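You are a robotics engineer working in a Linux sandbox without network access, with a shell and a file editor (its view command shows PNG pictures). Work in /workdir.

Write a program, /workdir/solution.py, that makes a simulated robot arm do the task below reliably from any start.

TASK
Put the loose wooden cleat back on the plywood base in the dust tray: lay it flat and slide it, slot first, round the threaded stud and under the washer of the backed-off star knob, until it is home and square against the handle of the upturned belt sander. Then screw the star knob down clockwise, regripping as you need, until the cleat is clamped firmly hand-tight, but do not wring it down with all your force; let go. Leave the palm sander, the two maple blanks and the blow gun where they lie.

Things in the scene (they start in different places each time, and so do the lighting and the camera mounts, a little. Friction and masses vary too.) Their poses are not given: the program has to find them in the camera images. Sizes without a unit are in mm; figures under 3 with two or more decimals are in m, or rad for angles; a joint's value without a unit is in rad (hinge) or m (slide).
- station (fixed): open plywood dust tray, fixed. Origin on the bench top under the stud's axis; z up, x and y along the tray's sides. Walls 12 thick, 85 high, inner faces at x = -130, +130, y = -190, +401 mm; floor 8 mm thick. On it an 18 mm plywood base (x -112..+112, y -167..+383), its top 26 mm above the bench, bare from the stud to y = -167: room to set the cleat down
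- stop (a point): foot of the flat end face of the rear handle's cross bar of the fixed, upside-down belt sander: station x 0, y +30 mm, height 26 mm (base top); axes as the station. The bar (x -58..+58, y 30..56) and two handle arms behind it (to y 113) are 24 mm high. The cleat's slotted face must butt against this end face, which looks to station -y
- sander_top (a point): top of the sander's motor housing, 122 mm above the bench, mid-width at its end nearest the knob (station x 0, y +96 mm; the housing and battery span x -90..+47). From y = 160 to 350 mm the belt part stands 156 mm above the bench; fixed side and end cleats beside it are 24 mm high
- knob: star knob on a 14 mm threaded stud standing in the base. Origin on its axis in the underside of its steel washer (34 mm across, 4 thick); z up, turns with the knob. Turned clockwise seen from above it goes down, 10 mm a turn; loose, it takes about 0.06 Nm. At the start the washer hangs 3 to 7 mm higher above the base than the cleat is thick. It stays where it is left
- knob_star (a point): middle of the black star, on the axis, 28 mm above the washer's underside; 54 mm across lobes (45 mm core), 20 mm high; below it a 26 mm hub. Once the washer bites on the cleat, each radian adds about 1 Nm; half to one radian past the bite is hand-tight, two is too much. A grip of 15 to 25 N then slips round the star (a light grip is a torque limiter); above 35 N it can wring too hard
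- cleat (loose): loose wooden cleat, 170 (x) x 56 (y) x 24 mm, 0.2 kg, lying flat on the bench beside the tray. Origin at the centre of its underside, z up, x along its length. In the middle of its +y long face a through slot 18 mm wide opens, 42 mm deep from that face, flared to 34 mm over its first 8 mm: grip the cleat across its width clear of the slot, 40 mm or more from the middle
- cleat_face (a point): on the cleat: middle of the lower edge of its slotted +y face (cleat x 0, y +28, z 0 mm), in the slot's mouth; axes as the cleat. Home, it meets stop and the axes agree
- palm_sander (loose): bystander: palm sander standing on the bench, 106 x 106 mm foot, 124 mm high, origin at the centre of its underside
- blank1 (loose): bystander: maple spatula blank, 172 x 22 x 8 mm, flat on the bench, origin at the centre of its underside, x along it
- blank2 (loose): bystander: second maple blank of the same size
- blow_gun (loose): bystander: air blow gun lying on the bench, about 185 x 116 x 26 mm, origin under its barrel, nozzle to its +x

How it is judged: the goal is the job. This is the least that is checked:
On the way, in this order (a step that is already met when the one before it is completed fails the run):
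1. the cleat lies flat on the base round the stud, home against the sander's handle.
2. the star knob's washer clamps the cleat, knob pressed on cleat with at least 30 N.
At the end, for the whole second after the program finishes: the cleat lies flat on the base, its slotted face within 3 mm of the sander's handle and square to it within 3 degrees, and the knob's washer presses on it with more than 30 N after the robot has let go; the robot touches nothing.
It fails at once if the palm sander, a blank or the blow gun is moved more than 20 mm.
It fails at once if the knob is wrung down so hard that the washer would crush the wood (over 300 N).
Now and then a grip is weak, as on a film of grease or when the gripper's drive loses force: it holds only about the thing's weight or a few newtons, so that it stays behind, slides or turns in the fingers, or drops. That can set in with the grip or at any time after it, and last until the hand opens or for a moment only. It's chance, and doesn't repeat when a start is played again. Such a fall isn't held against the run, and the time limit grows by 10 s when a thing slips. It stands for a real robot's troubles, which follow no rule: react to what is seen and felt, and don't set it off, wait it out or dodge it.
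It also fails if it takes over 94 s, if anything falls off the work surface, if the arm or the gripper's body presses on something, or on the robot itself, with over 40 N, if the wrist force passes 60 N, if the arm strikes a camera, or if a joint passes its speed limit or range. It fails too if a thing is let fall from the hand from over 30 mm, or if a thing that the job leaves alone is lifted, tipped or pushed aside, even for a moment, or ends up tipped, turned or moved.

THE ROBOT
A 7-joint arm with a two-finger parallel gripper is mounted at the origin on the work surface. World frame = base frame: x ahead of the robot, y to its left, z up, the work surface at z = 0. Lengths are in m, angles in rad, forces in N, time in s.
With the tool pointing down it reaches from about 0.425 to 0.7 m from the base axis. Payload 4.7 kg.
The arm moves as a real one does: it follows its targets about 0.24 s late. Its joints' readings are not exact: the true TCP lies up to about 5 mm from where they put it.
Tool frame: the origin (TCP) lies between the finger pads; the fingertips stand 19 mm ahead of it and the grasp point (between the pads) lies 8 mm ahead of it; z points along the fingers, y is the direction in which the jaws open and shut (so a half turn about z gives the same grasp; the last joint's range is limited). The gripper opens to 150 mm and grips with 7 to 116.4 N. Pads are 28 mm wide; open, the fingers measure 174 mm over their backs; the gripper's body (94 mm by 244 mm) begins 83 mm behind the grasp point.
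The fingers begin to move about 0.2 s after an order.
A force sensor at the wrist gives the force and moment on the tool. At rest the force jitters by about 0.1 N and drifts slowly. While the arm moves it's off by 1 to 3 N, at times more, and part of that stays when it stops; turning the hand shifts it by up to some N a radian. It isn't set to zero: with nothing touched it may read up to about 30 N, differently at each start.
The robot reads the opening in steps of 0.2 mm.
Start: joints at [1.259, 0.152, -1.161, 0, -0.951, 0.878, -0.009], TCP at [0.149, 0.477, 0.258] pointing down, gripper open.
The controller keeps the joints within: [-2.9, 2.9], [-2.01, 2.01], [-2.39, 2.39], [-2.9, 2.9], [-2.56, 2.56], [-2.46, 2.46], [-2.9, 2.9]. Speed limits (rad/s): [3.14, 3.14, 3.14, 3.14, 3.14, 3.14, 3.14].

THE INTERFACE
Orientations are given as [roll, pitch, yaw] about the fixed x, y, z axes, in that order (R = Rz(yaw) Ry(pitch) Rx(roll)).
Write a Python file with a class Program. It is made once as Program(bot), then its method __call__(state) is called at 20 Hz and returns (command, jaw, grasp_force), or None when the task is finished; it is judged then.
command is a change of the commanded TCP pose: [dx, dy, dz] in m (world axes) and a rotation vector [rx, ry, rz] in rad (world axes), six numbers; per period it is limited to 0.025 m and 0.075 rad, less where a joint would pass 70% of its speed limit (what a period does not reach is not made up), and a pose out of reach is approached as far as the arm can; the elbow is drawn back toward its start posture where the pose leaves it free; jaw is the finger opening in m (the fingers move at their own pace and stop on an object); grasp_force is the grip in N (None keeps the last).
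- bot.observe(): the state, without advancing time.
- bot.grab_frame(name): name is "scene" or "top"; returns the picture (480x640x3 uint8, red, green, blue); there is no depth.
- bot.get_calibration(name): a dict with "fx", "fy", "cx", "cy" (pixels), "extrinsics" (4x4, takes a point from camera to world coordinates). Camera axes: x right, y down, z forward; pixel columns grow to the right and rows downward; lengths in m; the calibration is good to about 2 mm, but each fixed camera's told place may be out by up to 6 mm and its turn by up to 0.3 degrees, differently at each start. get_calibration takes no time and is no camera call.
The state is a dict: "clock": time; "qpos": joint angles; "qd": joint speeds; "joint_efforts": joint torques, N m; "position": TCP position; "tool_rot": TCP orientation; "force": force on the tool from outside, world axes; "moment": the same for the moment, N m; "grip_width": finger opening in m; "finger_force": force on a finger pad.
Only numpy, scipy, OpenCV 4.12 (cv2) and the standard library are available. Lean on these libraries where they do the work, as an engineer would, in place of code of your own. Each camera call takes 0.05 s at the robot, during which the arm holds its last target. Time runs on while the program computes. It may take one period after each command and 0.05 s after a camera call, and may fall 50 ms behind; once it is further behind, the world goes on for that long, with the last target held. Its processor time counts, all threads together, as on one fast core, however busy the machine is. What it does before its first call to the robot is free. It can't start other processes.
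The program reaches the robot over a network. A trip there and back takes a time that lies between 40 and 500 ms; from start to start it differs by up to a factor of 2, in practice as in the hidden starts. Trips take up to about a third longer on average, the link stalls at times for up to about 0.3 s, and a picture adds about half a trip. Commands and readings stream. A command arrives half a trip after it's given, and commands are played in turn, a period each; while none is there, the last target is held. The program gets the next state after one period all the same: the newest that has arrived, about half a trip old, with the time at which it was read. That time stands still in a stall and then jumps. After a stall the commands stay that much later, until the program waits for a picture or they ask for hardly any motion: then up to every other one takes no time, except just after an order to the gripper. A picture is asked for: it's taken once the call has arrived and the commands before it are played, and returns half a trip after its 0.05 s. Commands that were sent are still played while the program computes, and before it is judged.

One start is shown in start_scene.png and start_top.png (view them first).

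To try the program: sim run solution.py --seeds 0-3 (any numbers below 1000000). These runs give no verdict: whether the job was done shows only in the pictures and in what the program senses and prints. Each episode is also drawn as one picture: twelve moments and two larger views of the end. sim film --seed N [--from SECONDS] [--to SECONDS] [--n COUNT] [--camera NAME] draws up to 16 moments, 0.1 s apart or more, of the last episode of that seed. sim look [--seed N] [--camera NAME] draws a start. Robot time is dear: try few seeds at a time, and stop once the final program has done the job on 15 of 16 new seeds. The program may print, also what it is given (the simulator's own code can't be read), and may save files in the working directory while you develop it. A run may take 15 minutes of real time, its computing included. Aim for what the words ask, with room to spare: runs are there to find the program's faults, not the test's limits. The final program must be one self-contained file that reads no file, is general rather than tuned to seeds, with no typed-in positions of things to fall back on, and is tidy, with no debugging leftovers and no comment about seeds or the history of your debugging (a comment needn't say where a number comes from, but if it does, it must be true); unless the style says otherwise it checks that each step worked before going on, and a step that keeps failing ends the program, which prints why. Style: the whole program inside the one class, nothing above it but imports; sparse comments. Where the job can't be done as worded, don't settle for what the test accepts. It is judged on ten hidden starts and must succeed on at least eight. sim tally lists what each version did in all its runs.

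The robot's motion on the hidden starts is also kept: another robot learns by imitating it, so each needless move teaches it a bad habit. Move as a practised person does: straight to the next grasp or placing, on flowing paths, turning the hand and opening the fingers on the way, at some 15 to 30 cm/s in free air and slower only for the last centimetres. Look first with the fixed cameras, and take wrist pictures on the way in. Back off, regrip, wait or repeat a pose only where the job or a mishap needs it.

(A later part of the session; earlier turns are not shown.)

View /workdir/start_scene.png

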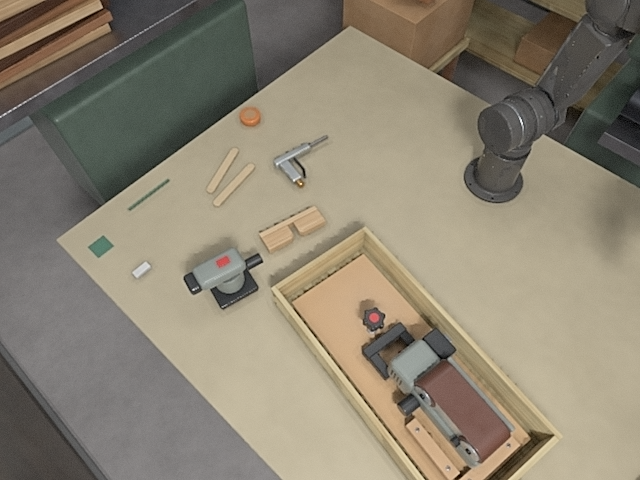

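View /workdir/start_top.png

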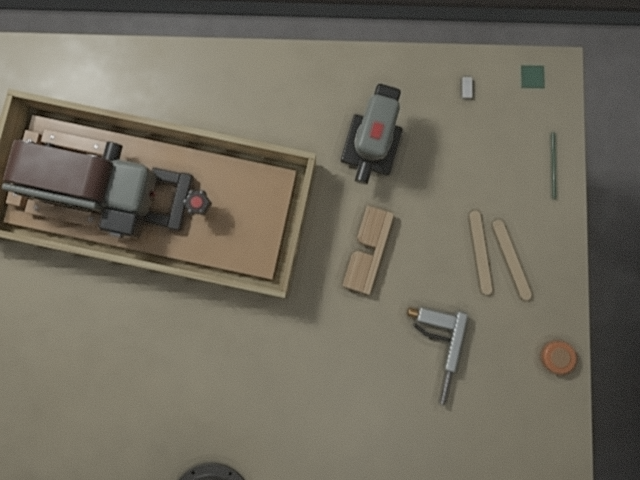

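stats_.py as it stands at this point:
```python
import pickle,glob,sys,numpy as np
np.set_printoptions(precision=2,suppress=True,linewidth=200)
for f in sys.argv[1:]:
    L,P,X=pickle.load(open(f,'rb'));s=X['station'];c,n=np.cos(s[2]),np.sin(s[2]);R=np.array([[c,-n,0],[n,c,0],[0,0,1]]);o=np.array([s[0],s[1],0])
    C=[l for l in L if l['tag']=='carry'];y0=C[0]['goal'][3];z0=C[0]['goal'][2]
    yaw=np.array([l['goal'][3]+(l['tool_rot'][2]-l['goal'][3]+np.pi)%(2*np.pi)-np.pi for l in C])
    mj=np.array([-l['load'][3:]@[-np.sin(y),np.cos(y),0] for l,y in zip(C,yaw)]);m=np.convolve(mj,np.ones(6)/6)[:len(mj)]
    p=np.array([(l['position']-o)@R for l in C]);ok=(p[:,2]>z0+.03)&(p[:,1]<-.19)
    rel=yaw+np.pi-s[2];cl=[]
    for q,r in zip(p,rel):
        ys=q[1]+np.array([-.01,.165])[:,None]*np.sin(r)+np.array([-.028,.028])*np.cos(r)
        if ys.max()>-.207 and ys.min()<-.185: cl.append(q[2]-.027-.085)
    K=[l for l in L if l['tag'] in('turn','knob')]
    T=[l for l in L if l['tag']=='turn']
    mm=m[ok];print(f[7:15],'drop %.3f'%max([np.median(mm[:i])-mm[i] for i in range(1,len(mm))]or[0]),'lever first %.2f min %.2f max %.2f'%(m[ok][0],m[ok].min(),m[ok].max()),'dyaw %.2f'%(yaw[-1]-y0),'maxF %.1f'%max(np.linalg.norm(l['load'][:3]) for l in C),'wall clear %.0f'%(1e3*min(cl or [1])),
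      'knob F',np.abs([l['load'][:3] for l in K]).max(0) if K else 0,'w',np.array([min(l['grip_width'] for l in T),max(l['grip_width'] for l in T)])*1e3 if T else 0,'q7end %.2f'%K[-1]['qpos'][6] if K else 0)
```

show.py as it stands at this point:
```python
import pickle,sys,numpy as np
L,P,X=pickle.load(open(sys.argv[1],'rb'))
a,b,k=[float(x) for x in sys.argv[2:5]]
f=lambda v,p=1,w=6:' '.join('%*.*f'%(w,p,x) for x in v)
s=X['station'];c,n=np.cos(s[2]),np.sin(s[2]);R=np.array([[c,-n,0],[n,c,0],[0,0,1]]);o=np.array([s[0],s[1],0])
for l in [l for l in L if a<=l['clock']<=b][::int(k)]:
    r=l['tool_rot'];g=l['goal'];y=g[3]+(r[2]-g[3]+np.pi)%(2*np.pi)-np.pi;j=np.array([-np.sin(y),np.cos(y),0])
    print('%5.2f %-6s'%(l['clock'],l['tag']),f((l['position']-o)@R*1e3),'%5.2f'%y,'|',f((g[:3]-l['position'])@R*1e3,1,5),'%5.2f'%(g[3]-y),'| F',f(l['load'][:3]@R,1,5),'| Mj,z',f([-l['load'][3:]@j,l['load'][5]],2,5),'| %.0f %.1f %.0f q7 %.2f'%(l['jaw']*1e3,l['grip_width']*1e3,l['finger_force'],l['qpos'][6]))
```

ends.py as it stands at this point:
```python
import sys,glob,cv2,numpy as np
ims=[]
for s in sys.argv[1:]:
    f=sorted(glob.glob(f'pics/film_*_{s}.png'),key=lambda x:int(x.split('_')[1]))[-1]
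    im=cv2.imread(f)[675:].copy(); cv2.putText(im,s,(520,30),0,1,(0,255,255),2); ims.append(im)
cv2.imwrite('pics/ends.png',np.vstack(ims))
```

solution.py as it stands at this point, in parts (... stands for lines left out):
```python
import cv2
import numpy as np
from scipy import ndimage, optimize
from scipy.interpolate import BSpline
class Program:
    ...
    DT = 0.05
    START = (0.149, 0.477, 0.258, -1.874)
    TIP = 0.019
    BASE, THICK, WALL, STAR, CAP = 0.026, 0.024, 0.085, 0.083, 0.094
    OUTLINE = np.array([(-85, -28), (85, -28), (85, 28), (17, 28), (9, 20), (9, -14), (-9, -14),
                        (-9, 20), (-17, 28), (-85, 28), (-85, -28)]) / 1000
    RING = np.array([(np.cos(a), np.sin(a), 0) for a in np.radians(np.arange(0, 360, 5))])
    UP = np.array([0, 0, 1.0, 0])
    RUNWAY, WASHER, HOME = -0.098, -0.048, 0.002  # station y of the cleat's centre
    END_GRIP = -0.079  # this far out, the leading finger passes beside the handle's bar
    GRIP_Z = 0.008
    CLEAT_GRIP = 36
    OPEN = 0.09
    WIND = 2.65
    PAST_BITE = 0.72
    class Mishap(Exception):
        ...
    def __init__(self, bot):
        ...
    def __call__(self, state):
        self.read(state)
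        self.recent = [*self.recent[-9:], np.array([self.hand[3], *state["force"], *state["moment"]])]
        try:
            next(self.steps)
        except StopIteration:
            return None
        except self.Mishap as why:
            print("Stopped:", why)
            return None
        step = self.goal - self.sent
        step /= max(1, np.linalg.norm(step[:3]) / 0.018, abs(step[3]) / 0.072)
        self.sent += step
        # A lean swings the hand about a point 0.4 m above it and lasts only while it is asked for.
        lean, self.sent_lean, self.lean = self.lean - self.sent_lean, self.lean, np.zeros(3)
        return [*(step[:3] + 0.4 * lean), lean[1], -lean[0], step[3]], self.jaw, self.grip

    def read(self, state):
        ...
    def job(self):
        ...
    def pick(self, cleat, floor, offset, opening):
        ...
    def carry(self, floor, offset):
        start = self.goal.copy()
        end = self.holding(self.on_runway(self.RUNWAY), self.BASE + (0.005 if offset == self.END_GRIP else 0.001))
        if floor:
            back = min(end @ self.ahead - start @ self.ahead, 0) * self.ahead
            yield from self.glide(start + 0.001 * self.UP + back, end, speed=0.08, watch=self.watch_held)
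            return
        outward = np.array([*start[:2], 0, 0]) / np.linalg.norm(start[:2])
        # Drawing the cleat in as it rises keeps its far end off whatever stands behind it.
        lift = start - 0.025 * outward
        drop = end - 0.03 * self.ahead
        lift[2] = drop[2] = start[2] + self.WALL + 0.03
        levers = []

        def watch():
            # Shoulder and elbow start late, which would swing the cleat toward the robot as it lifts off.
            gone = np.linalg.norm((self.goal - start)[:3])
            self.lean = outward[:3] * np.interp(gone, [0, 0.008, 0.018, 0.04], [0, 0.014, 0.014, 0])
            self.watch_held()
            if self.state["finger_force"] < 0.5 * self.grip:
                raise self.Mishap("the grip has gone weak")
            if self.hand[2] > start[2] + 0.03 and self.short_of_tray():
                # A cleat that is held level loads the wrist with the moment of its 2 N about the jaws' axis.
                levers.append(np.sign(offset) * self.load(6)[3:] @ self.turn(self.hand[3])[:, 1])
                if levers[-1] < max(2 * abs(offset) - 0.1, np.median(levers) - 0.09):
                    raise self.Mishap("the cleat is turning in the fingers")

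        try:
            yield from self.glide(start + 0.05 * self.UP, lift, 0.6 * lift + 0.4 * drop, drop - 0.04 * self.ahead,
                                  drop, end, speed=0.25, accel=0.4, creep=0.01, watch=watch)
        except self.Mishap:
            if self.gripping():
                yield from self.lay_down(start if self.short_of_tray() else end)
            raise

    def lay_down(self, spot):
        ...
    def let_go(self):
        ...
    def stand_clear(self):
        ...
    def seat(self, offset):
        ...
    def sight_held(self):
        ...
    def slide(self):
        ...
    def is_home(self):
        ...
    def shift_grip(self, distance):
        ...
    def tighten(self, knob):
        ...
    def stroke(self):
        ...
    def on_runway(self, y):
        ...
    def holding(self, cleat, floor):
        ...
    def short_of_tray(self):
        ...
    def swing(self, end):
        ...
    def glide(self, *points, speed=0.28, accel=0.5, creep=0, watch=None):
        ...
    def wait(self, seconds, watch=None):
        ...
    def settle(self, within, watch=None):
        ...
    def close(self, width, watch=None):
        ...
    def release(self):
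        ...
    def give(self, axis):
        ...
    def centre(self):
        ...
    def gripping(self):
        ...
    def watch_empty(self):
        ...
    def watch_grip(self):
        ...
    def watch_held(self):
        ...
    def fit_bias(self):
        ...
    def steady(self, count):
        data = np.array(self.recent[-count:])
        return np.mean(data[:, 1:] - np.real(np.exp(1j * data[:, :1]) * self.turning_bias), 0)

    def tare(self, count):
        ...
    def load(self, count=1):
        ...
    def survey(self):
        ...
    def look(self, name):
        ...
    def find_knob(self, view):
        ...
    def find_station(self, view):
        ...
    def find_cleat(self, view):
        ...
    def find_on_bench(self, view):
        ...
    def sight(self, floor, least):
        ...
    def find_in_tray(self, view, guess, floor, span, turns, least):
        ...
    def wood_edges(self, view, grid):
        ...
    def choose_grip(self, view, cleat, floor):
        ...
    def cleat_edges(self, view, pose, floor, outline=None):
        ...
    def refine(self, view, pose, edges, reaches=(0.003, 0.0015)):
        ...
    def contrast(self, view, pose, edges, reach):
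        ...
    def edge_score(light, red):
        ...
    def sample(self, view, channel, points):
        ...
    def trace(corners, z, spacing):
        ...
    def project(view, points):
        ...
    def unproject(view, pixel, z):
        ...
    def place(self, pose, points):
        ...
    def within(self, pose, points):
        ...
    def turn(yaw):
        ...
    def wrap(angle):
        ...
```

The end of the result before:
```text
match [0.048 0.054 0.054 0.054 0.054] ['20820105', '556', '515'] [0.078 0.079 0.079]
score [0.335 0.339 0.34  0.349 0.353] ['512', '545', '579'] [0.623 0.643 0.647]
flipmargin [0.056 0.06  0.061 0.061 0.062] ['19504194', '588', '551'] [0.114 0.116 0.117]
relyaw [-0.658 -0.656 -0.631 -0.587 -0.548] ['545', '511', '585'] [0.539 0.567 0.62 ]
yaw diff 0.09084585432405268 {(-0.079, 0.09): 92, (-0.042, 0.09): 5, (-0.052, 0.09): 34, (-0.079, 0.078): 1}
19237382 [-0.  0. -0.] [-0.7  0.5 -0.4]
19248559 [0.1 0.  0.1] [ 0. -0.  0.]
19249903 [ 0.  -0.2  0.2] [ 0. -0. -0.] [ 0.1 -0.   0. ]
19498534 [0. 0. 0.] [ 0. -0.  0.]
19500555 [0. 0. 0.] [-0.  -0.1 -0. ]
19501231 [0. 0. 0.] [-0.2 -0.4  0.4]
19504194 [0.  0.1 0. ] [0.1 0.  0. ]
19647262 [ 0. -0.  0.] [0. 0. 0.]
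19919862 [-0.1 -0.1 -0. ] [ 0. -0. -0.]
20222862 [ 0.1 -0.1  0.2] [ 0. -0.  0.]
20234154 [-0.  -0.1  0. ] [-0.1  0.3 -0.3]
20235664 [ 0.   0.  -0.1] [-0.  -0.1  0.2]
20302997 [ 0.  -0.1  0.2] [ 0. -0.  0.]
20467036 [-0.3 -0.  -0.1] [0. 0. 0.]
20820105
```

```bash
cd /workdir && cat solution.py devtail.py > dev.py; sim run dev.py --seeds 300,504,516 | grep -v drawn; sim tally | tail -2; f=$(sim film --seed 307 --from 6.5 --to 14 --n 16 --camera scene | awk '{print $NF}'); cp $f pics/z.png
```

View /workdir/pics/z.png

```text
seed 300: ran (23.58 s, 0.54 s of it while the program computed)
  peaks (forces smoothed over 0.04 s; joint_speed as a share of its limit): {'wrist_N': 13.0, 'joint_speed': 0.45}
  printed:
    held [2.5 1.1 0.3] short 0.0
    gaps [-0.  -0.3 -0.5]
    peak 1.06 q7 1.14
    done at 20.375
    FINAL [1.7 2.8] -0.2
    data/r_22025330.pkl
seed 504: ran (23.66 s, 0.78 s of it while the program computed)
  peaks (forces smoothed over 0.04 s; joint_speed as a share of its limit): {'wrist_N': 17.49, 'joint_speed': 0.45}
  printed:
    held [-0.1 -2.   0.9] short 0.5
    gaps [0.3 0.3 0.2]
    peak 1.12 q7 0.52
    done at 20.225
    FINAL [-0.8  3.5] -0.3
    data/r_22024401.pkl
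seed 516: ran (24.32 s, 0.57 s of it while the program computed)
  peaks (forces smoothed over 0.04 s; joint_speed as a share of its limit): {'wrist_N': 19.15, 'joint_speed': 0.45}
  printed:
    held [ 1.3 -1.7  3. ] short 1.8
    gaps [-1.  -0.7 -0.5]
    peak 1.00 q7 0.23
    done at 21.1
    FINAL [0.1 3.6] -0.1
    data/r_22025140.pkl
3 run
version 26, dev.py: 3 runs, on seeds 300,504,516; peak wrist force 19 N, highest fall 0 mm, largest shift of a thing to be left alone 0 mm
The program as it stands hasn't run.
```

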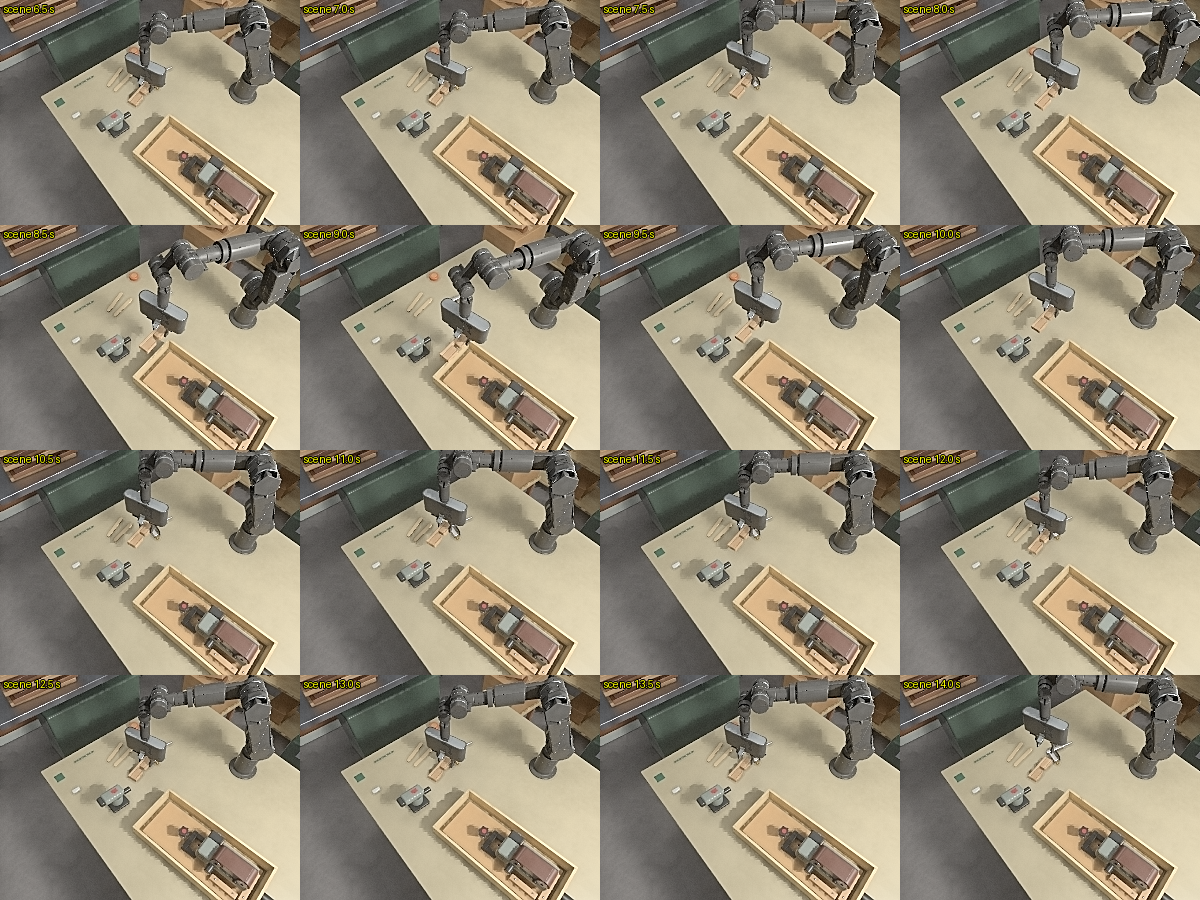

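```bash
cd /workdir && cat > lev2.py <<'E'
import pickle,glob,numpy as np
np.set_printoptions(precision=3,suppress=True,linewidth=250)
D=[];skip=('18659333','19045237','19248559','19647262','20820105')
for f in sorted(glob.glob('data/r_*.pkl')):
    if f[7:15] in skip: continue
    L,P,X=pickle.load(open(f,'rb'));s=X['station'];c,n=np.cos(s[2]),np.sin(s[2]);R=np.array([[c,-n,0],[n,c,0],[0,0,1]]);o=np.array([s[0],s[1],0])
    C=[l for l in L if l['tag']=='carry']; z0=C[0]['goal'][2]; off=((C[-1]['goal'][:3]-o)@R)[0]
    yaw=np.array([l['tool_rot'][2] for l in C])
    mj=np.array([-l['load'][3:]@[-np.sin(y),np.cos(y),0] for l,y in zip(C,yaw)])
    p=np.array([(l['position']-o)@R for l in C]);ok=(p[:,2]>z0+.03)&(p[:,1]<-.19)
    fresh=np.r_[True,np.diff([l['clock'] for l in C])>0]
    D.append((off,mj,ok,fresh))
def run(mj,ok,off,fn):
    m=np.array([fn(mj[max(i-5,0):i+1]) for i in range(len(mj))])[ok]
    return (m+2*off).min(),max(np.median(m[:i+1])-m[i] for i in range(len(m)))
for name,fn in(('mean',np.mean),('median',np.median)):
    r=np.array([run(mj[f],ok[f],off,fn) for off,mj,ok,f in D]);print('no repeats',name,np.sort(r[:,0])[:4],np.sort(r[:,1])[-4:])
A=[]
for off,mj,ok,f in D:
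    mj,ok=mj[f],ok[f]
    for k in np.flatnonzero(ok):
        a,b=run(np.insert(mj,k,[mj[k]]*5),np.insert(ok,k,[True]*5),off,np.mean);A.append(a<-.1 or b>.09)
print('alarm rate if a 0.25 s stall falls in the window, repeats kept: %.2f'%np.mean(A),len(D))
E
python3 lev2.py
```

```text
no repeats mean [-0.087 -0.085 -0.071 -0.053] [0.041 0.044 0.053 0.077]
no repeats median [-0.088 -0.084 -0.069 -0.053] [0.041 0.054 0.055 0.072]
alarm rate if a 0.25 s stall falls in the window, repeats kept: 0.01 29
```

```bash
cd /workdir && sim run dev.py --seeds 307 | tee /tmp/o.txt | grep -v drawn; f=$(grep -o 'data/r_.*pkl' /tmp/o.txt); python3 stats_.py $f; python3 show.py $f 6.5 9.6 2 | cut -c1-125
```

```text
seed 307: ran (53.83 s, 1.97 s of it while the program computed)
  peaks (forces smoothed over 0.04 s; joint_speed as a share of its limit): {'wrist_N': 17.69, 'joint_speed': 0.66}
  printed:
    Mishap: the cleat is turning in the fingers
    Mishap: the grip has gone weak
    held [-4.5 -6.3  0.2] short -1.6
    gaps [-0.5 -0.4 -0.2]
    peak 1.09 q7 1.71
    done at 50.525
    FINAL [1.6 2.5] -0.9
    data/r_22118201.pkl
1 run
22118201 drop 0.051 lever first 0.10 min 0.08 max 0.21 dyaw -0.16 maxF 5.2 wall clear 33 knob F [ 4.23  2.8  14.31] w [52.39 90.05] q7end 1.68
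 6.54 carry  -222.7 -448.5   26.9 -2.81 |  -0.1   0.3   4.6  0.00 | F  -0.4   0.2   1.4 | Mj,z  0.02  0.00 | 40 56.7 35 q7 -1
 6.65 carry  -222.6 -448.5   26.9 -2.81 |  -0.2   0.3   8.1  0.00 | F  -1.1  -0.5   1.6 | Mj,z  0.19 -0.01 | 40 56.7 35 q7 -1
 6.75 carry  -222.5 -448.4   26.9 -2.81 |  -0.4   0.3  11.6  0.00 | F  -0.8  -0.3   1.4 | Mj,z  0.12  0.00 | 40 56.7 35 q7 -1
 6.85 carry  -222.5 -448.4   26.9 -2.81 |  -0.5   0.4  18.1  0.00 | F  -0.7  -0.3   1.5 | Mj,z  0.12 -0.05 | 40 56.7 35 q7 -1
 6.95 carry  -222.5 -448.4   26.9 -2.81 |  -1.0   1.0  28.6  0.00 | F  -0.6  -0.5   0.9 | Mj,z  0.10 -0.04 | 40 56.7 35 q7 -1
 7.05 carry  -223.1 -447.4   29.0 -2.81 |  -1.4   1.3  40.9  0.00 | F   0.0   0.3  -3.2 | Mj,z  0.14  0.00 | 40 56.7 35 q7 -1
 7.15 carry  -223.2 -447.4   37.1 -2.81 |  -3.4   3.8  50.9 -0.00 | F   0.0   0.9  -2.5 | Mj,z  0.14  0.01 | 40 56.7 35 q7 -1
 7.24 carry  -222.1 -448.8   47.1 -2.81 |  -8.4  10.4  62.5  0.00 | F   0.4  -0.2  -4.5 | Mj,z  0.10  0.01 | 40 56.7 35 q7 -1
 7.35 carry  -222.7 -448.0   61.6 -2.81 |  -7.3  23.9  67.6 -0.00 | F   0.5  -0.7  -1.4 | Mj,z  0.09  0.00 | 40 56.7 35 q7 -1
 7.45 carry  -225.0 -445.0   78.1 -2.81 |   4.1  41.9  60.3 -0.02 | F   0.6   0.1  -4.0 | Mj,z  0.08  0.01 | 40 56.7 35 q7 -1
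 7.53 carry  -227.7 -441.6   94.1 -2.81 |  18.8  60.0  47.5 -0.03 | F   0.1  -2.2  -2.4 | Mj,z  0.12  0.02 | 40 56.7 35 q7 -1
 7.65 carry  -228.1 -431.0  115.9 -2.82 |  32.2  70.7  26.1 -0.03 | F  -1.3  -2.7  -1.3 | Mj,z  0.22 -0.00 | 40 56.7 35 q7 -1
 7.75 carry  -222.1 -415.8  131.8 -2.82 |  39.8  76.4  10.2 -0.04 | F  -1.4  -0.3  -1.8 | Mj,z  0.30  0.01 | 40 56.7 35 q7 -1
 7.85 carry  -210.7 -399.4  141.9 -2.83 |  42.4  80.5   0.1 -0.04 | F  -0.4  -0.9  -0.5 | Mj,z  0.11 -0.00 | 40 56.7 35 q7 -0
 7.94 carry  -201.1 -380.1  145.2 -2.84 |  47.1  81.4  -3.2 -0.04 | F  -0.5   1.6  -3.1 | Mj,z  0.13  0.01 | 40 56.7 35 q7 -0
 8.05 carry  -189.1 -356.1  147.0 -2.85 |  49.9  77.4  -5.0 -0.05 | F  -1.6   0.7  -1.9 | Mj,z  0.17  0.02 | 40 56.7 35 q7 -0
 8.14 carry  -176.6 -337.3  147.7 -2.87 |  52.5  78.5  -5.7 -0.05 | F   1.1  -0.4  -2.0 | Mj,z  0.11  0.01 | 40 56.7 35 q7 -0
 8.14 carry  -176.6 -337.3  147.7 -2.87 |  67.9  98.0  -5.7 -0.06 | F   1.1  -0.4  -2.0 | Mj,z  0.11  0.01 | 40 56.7 35 q7 -0
 8.14 carry  -176.6 -337.3  147.7 -2.87 |  83.1 117.6  -5.7 -0.08 | F   1.1  -0.4  -2.0 | Mj,z  0.11  0.01 | 40 56.7 35 q7 -0
 8.45 lay    -134.4 -276.1  148.2 -2.88 |  37.8  51.8  -4.9 -0.05 | F   4.6   7.4  -1.6 | Mj,z -0.60  0.01 | 40 56.7 35 q7 -0
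 8.55 lay    -131.6 -272.1  147.9 -2.90 |  14.2  18.5  -2.5 -0.01 | F  -0.0  -0.9  -1.6 | Mj,z  0.15 -0.00 | 40 56.7 35 q7 -0
 8.65 lay    -129.3 -268.7  147.7 -2.92 |  -7.8 -15.0  -1.6  0.04 | F  -1.1  -2.3  -1.6 | Mj,z  0.26 -0.02 | 40 56.7 35 q7 -0
 8.75 lay    -118.5 -250.6  145.1 -2.93 | -31.2 -55.3  -0.5  0.06 | F  -0.7  -1.6  -3.2 | Mj,z  0.20 -0.00 | 40 56.7 35 q7 -0
 8.85 lay    -107.0 -231.4  143.3 -2.93 | -49.5 -87.7  -0.4  0.06 | F  -0.8  -1.3  -2.8 | Mj,z  0.24 -0.01 | 40 56.7 35 q7 -0
 8.95 lay    -102.4 -227.6  144.4 -2.91 | -60.9 -104.7  -3.2  0.06 | F  -1.4  -2.9  -2.3 | Mj,z  0.21 -0.01 | 40 56.7 35 q7 -
 9.04 lay    -109.0 -239.2  144.0 -2.90 | -61.1 -106.3  -4.4  0.05 | F   2.1   5.2  -1.9 | Mj,z -0.19  0.02 | 40 56.7 35 q7 -
 9.15 lay    -123.1 -264.3  144.3 -2.88 | -53.8 -94.5  -6.3  0.03 | F   0.1   1.7  -2.3 | Mj,z  0.01 -0.02 | 40 56.7 35 q7 -0
 9.25 lay    -137.8 -287.9  144.3 -2.88 | -45.8 -84.2  -7.9  0.03 | F  -0.0   0.2  -0.8 | Mj,z  0.10 -0.00 | 40 56.7 35 q7 -0
 9.35 lay    -152.7 -308.6  144.1 -2.88 | -37.7 -76.6  -9.4  0.04 | F  -1.7  -3.4  -1.7 | Mj,z  0.55 -0.01 | 40 56.7 35 q7 -0
 9.45 lay    -158.8 -320.1  143.2 -2.87 | -38.4 -78.4 -10.1  0.04 | F   2.8   2.0  -1.2 | Mj,z -0.20  0.01 | 40 56.7 35 q7 -0
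 9.55 lay    -165.6 -333.1  141.9 -2.86 | -38.4 -78.6 -10.4  0.03 | F   1.0   2.0  -1.7 | Mj,z -0.07  0.00 | 40 56.7 35 q7 -0
```

```bash
cd /workdir && python3 - <<'E'
import pickle,glob,numpy as np
L=pickle.load(open('data/r_22118201.pkl','rb'))[0]
ks=[k for k in range(1,len(L)) if L[k-1]['tag']=='carry' and L[k]['tag']!='carry']
for l in L[ks[1]-8:ks[1]+45:2]: print('%.2f %s z %.3f w %.1f ff %.1f grip %d'%(l['clock'],l['tag'],l['position'][2],l['grip_width']*1e3,l['finger_force'],l['grip']))
print('min finger force in other carries',sorted(round(min(l['finger_force'] for l in pickle.load(open(f,'rb'))[0] if l['tag']=='carry'),1) for f in glob.glob('data/r_*.pkl') if '20820105' not in f))
E
```

```text
22.23 pick z 0.027 w 88.3 ff 0.0 grip 36
22.34 pick z 0.027 w 69.6 ff 0.0 grip 36
22.44 pick z 0.027 w 56.9 ff 35.1 grip 36
22.54 carry z 0.027 w 56.9 ff 35.1 grip 36
22.64 lay z 0.027 w 56.0 ff 13.1 grip 36
22.73 lay z 0.027 w 56.0 ff 11.9 grip 36
22.84 lay z 0.027 w 56.0 ff 11.9 grip 36
22.94 lay z 0.027 w 56.0 ff 11.9 grip 36
23.04 lay z 0.027 w 56.0 ff 11.9 grip 18
23.14 lay z 0.033 w 56.0 ff 18.0 grip 18
23.24 lay z 0.039 w 56.0 ff 18.0 grip 18
23.34 lay z 0.042 w 56.0 ff 18.0 grip 18
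23.44 lay z 0.042 w 56.0 ff 18.0 grip 18
23.53 lay z 0.042 w 56.0 ff 18.0 grip 18
23.63 lay z 0.042 w 56.0 ff 18.0 grip 18
23.74 lay z 0.038 w 56.0 ff 18.0 grip 18
23.84 lay z 0.034 w 56.0 ff 18.0 grip 18
23.93 letgo z 0.032 w 56.0 ff 18.0 grip 18
24.04 letgo z 0.031 w 56.0 ff 18.0 grip 18
24.14 letgo z 0.031 w 56.0 ff 18.0 grip 18
24.24 clear z 0.030 w 66.3 ff 0.0 grip 18
24.33 clear z 0.030 w 73.8 ff 0.0 grip 18
24.44 clear z 0.030 w 74.9 ff 0.0 grip 18
24.54 clear z 0.032 w 75.0 ff 0.0 grip 18
24.64 clear z 0.034 w 75.0 ff 0.0 grip 18
24.74 clear z 0.036 w 75.0 ff 0.0 grip 18
24.84 clear z 0.042 w 75.0 ff 0.0 grip 18
min finger force in other carries [0.0, 0.1, 28.2, 30.8, 35.8, 35.8, 35.8, 35.8, 35.8, 35.9, 35.9, 35.9, 35.9, 35.9, 35.9, 35.9, 35.9, 35.9, 35.9, 35.9, 35.9, 36.0, 36.0, 36.0, 36.0, 36.0, 36.0, 36.0, 36.0, 39.7, 39.8, 39.9, 39.9, 40.0]
```

```bash
cd /workdir && python3 - <<'E'
s=open('solution.py').read()
def r(a,b):
    global s
    assert s.count(a)==1,a
    s=s.replace(a,b)
r('''        self.read(state)
        self.recent = [*self.recent[-9:], np.array([self.hand[3], *state["force"], *state["moment"]])]
''','''        fresh = not self.recent or state["clock"] > self.state["clock"]
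        self.read(state)
        if fresh:
            self.recent = [*self.recent[-9:], np.array([self.hand[3], *state["force"], *state["moment"]])]
''')
r("return np.mean(data[:, 1:] - np.real","return np.median(data[:, 1:] - np.real")
r("""            if self.gripping():
                yield from self.lay_down(""","""            if self.gripping() and np.linalg.norm((self.goal - start)[:3]) > 0.015:
                yield from self.lay_down(""")
open('solution.py','w').write(s)
E
awk 'length>120' solution.py; python3 lev2.py | head -2; sim run solution.py --seeds 600-607 | grep -v drawn; sim tally | tail -1
cat > ends.py <<'E'
import sys,glob,cv2,numpy as np
T=[]
for s in sys.argv[1:]:
    f=sorted(glob.glob(f'pics/film_*_{s}.png'),key=lambda x:int(x.split('_')[1]))[-1]
    t=cv2.imread(f)[675:]; t=np.hstack([t[60:380,:540],t[130:450,760:1130]]).copy(); cv2.putText(t,s,(450,30),0,1,(0,255,255),2); T.append(t)
cv2.imwrite('pics/ends.png',np.vstack([np.hstack(T[i:i+2]) for i in range(0,len(T),2)]))
E
python3 ends.py $(seq 600 607)
```

View /workdir/pics/ends.png

```text
no repeats mean [-0.087 -0.085 -0.071 -0.053] [0.044 0.053 0.055 0.077]
no repeats median [-0.088 -0.084 -0.069 -0.053] [0.045 0.054 0.055 0.072]
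seed 600: ran (24.38 s, 0.33 s of it while the program computed)
  peaks (forces smoothed over 0.04 s; joint_speed as a share of its limit): {'wrist_N': 21.33, 'joint_speed': 0.45}
seed 601: ran (22.37 s, 0.2 s of it while the program computed)
  peaks (forces smoothed over 0.04 s; joint_speed as a share of its limit): {'wrist_N': 15.95, 'joint_speed': 0.45}
seed 602: ran (24.01 s, 0.58 s of it while the program computed)
  peaks (forces smoothed over 0.04 s; joint_speed as a share of its limit): {'wrist_N': 23.41, 'joint_speed': 0.45}
seed 603: ran (22.89 s, 0.6 s of it while the program computed)
  peaks (forces smoothed over 0.04 s; joint_speed as a share of its limit): {'wrist_N': 22.18, 'joint_speed': 0.45}
seed 604: ran (34.33 s, 2.87 s of it while the program computed)
  peaks (forces smoothed over 0.04 s; joint_speed as a share of its limit): {'wrist_N': 24.98, 'joint_speed': 0.45}
  printed:
    Mishap: the grip has gone weak
seed 605: ran (24.47 s, 1.05 s of it while the program computed)
  peaks (forces smoothed over 0.04 s; joint_speed as a share of its limit): {'wrist_N': 19.53, 'joint_speed': 0.45}
seed 606: ran (24.12 s, 0.97 s of it while the program computed)
  peaks (forces smoothed over 0.04 s; joint_speed as a share of its limit): {'wrist_N': 15.9, 'joint_speed': 0.45}
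seed 607: ran (26.35 s, 0.87 s of it while the program computed)
  peaks (forces smoothed over 0.04 s; joint_speed as a share of its limit): {'wrist_N': 15.95, 'joint_speed': 0.45}
8 run
version 27, solution.py as it stands: 8 runs, on seeds 600-607; peak wrist force 25 N, highest fall 0 mm, largest shift of a thing to be left alone 0 mm
```

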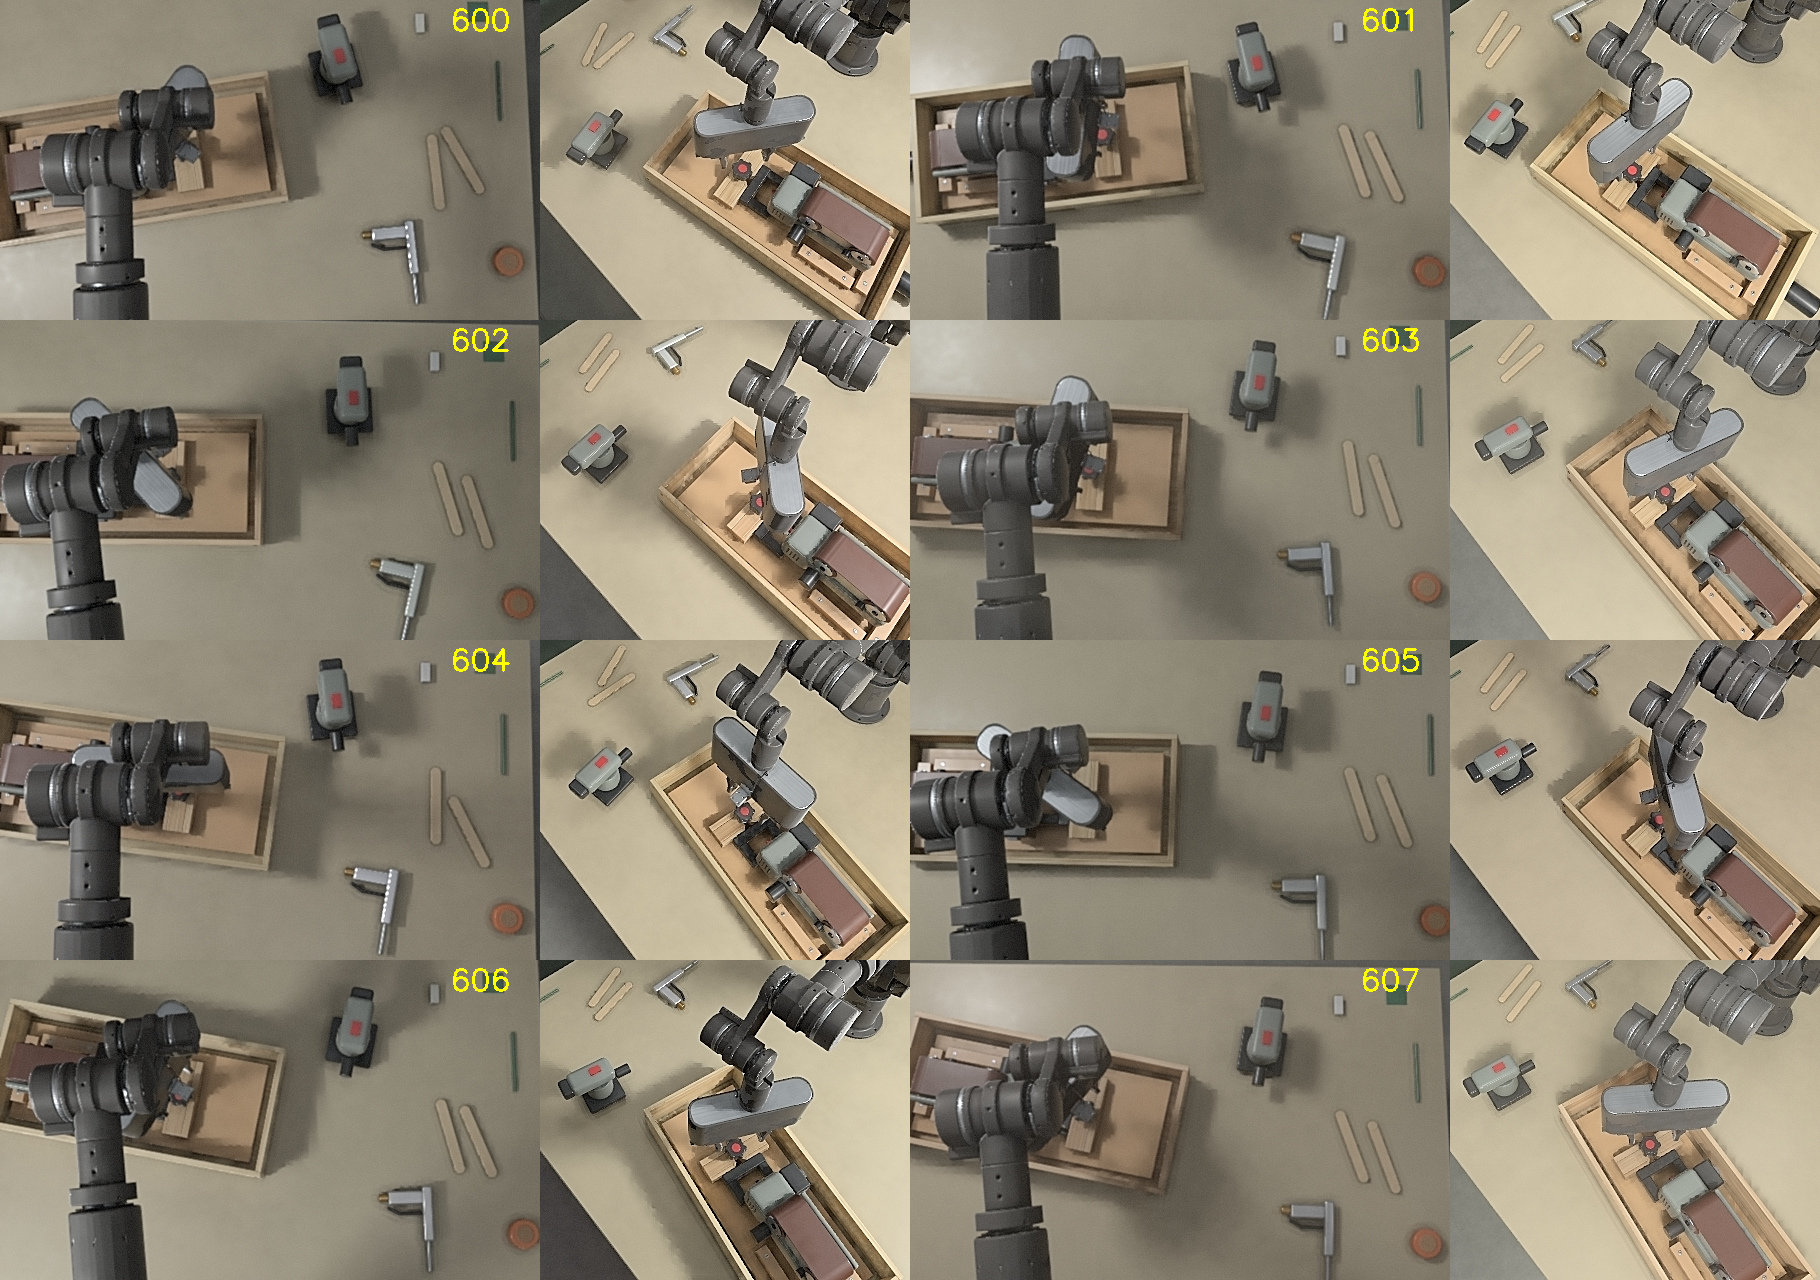

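```bash
cd /workdir && sim run solution.py --seeds 608-615 | grep -v drawn; sim tally | tail -1; python3 ends.py $(seq 608 615)
```

View /workdir/pics/ends.png

```text
seed 608: ran (21.75 s, 0.42 s of it while the program computed)
  peaks (forces smoothed over 0.04 s; joint_speed as a share of its limit): {'wrist_N': 19.9, 'joint_speed': 0.45}
seed 609: ran (23.36 s, 0.5 s of it while the program computed)
  peaks (forces smoothed over 0.04 s; joint_speed as a share of its limit): {'wrist_N': 14.96, 'joint_speed': 0.45}
seed 610: ran (24.08 s, 0.33 s of it while the program computed)
  peaks (forces smoothed over 0.04 s; joint_speed as a share of its limit): {'wrist_N': 20.28, 'joint_speed': 0.45}
seed 611: ran (24.23 s, 0.37 s of it while the program computed)
  peaks (forces smoothed over 0.04 s; joint_speed as a share of its limit): {'wrist_N': 17.13, 'joint_speed': 0.45}
seed 612: ran (21.62 s, 0.32 s of it while the program computed)
  peaks (forces smoothed over 0.04 s; joint_speed as a share of its limit): {'wrist_N': 16.19, 'joint_speed': 0.45}
seed 613: ran (21.78 s, 0.42 s of it while the program computed)
  peaks (forces smoothed over 0.04 s; joint_speed as a share of its limit): {'wrist_N': 20.77, 'joint_speed': 0.45}
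seed 614: ran (21.57 s, 0.37 s of it while the program computed)
  peaks (forces smoothed over 0.04 s; joint_speed as a share of its limit): {'wrist_N': 16.13, 'joint_speed': 0.45}
seed 615: ran (22.77 s, 0.32 s of it while the program computed)
  peaks (forces smoothed over 0.04 s; joint_speed as a share of its limit): {'wrist_N': 15.66, 'joint_speed': 0.45}
8 run
version 27, solution.py as it stands: 16 runs, on seeds 600-615; peak wrist force 25 N, highest fall 0 mm, largest shift of a thing to be left alone 0 mm
```

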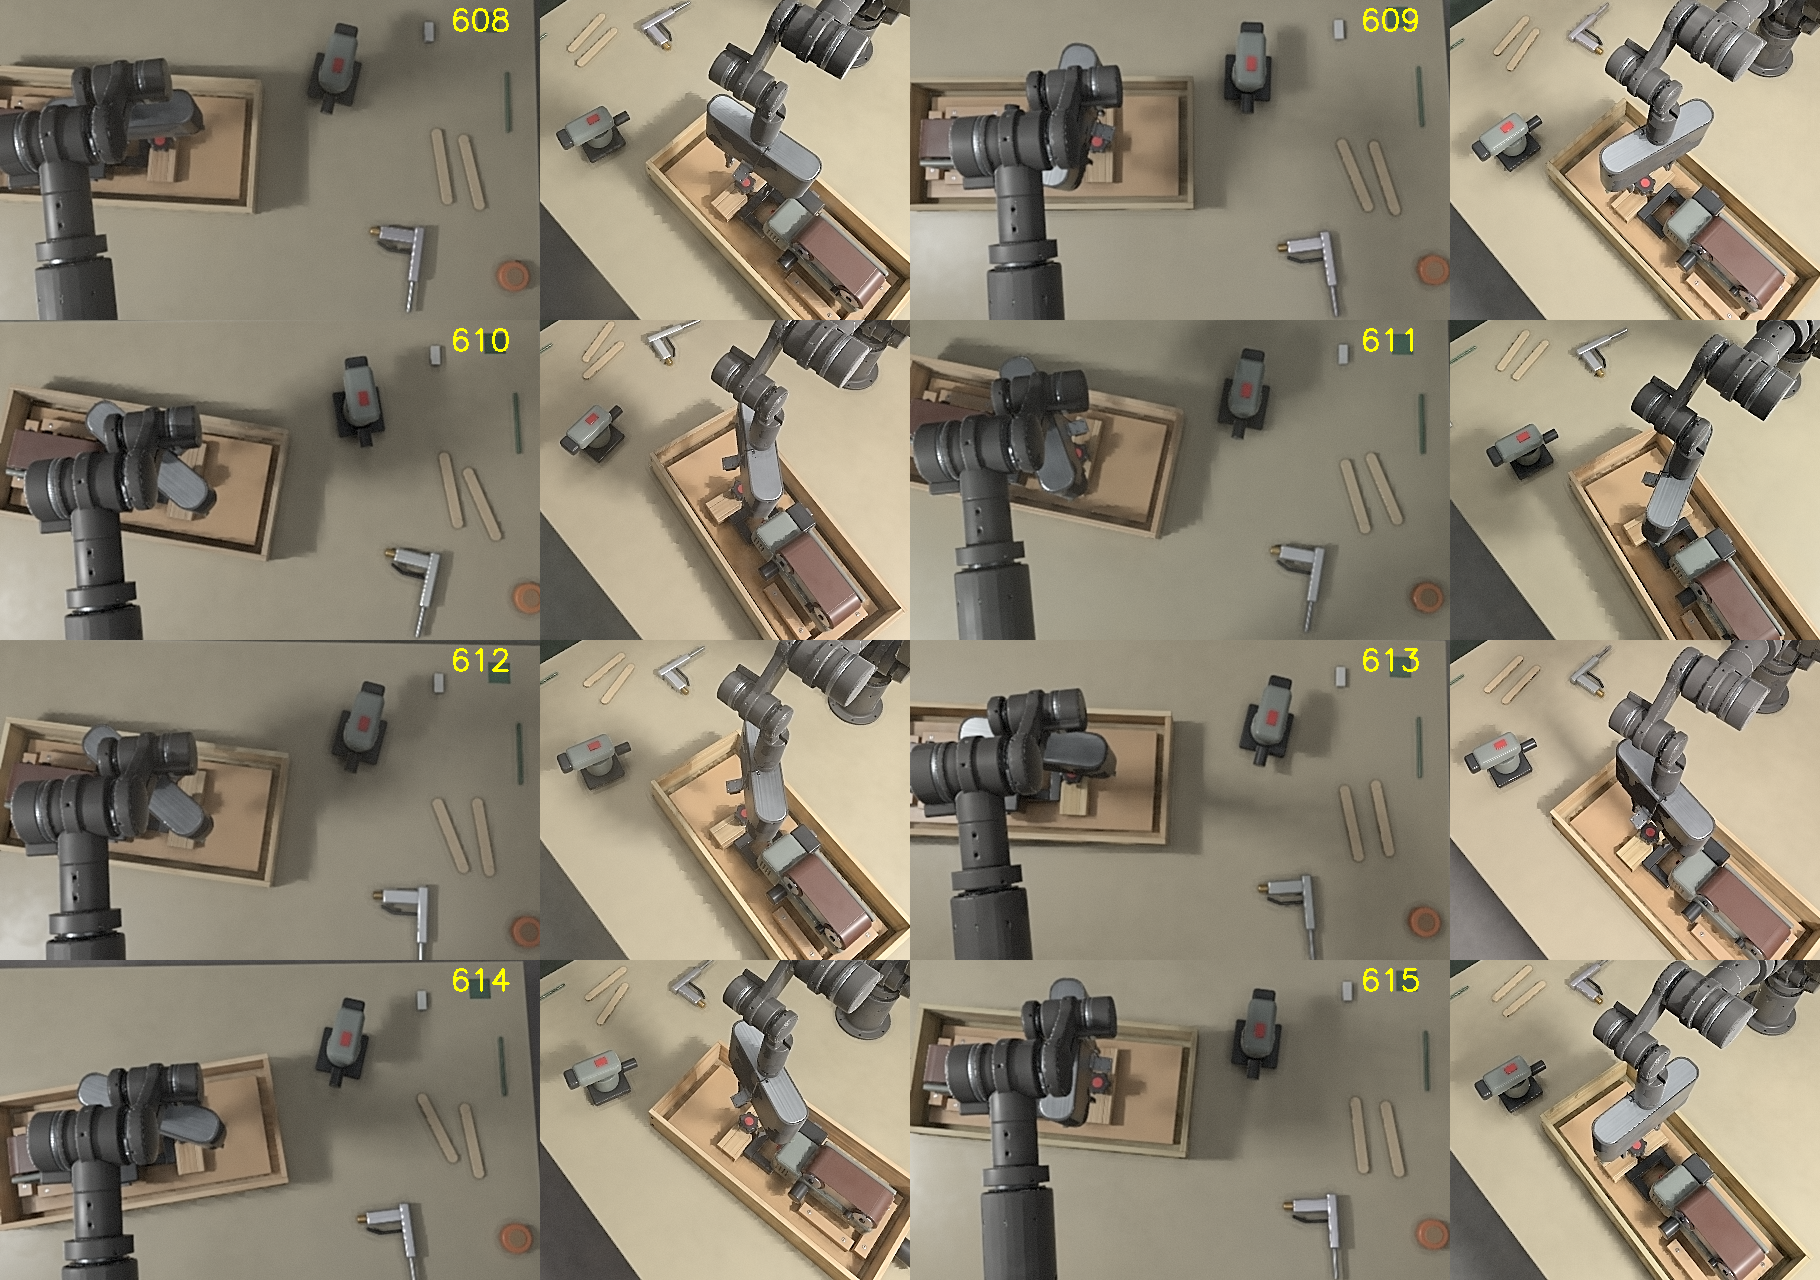

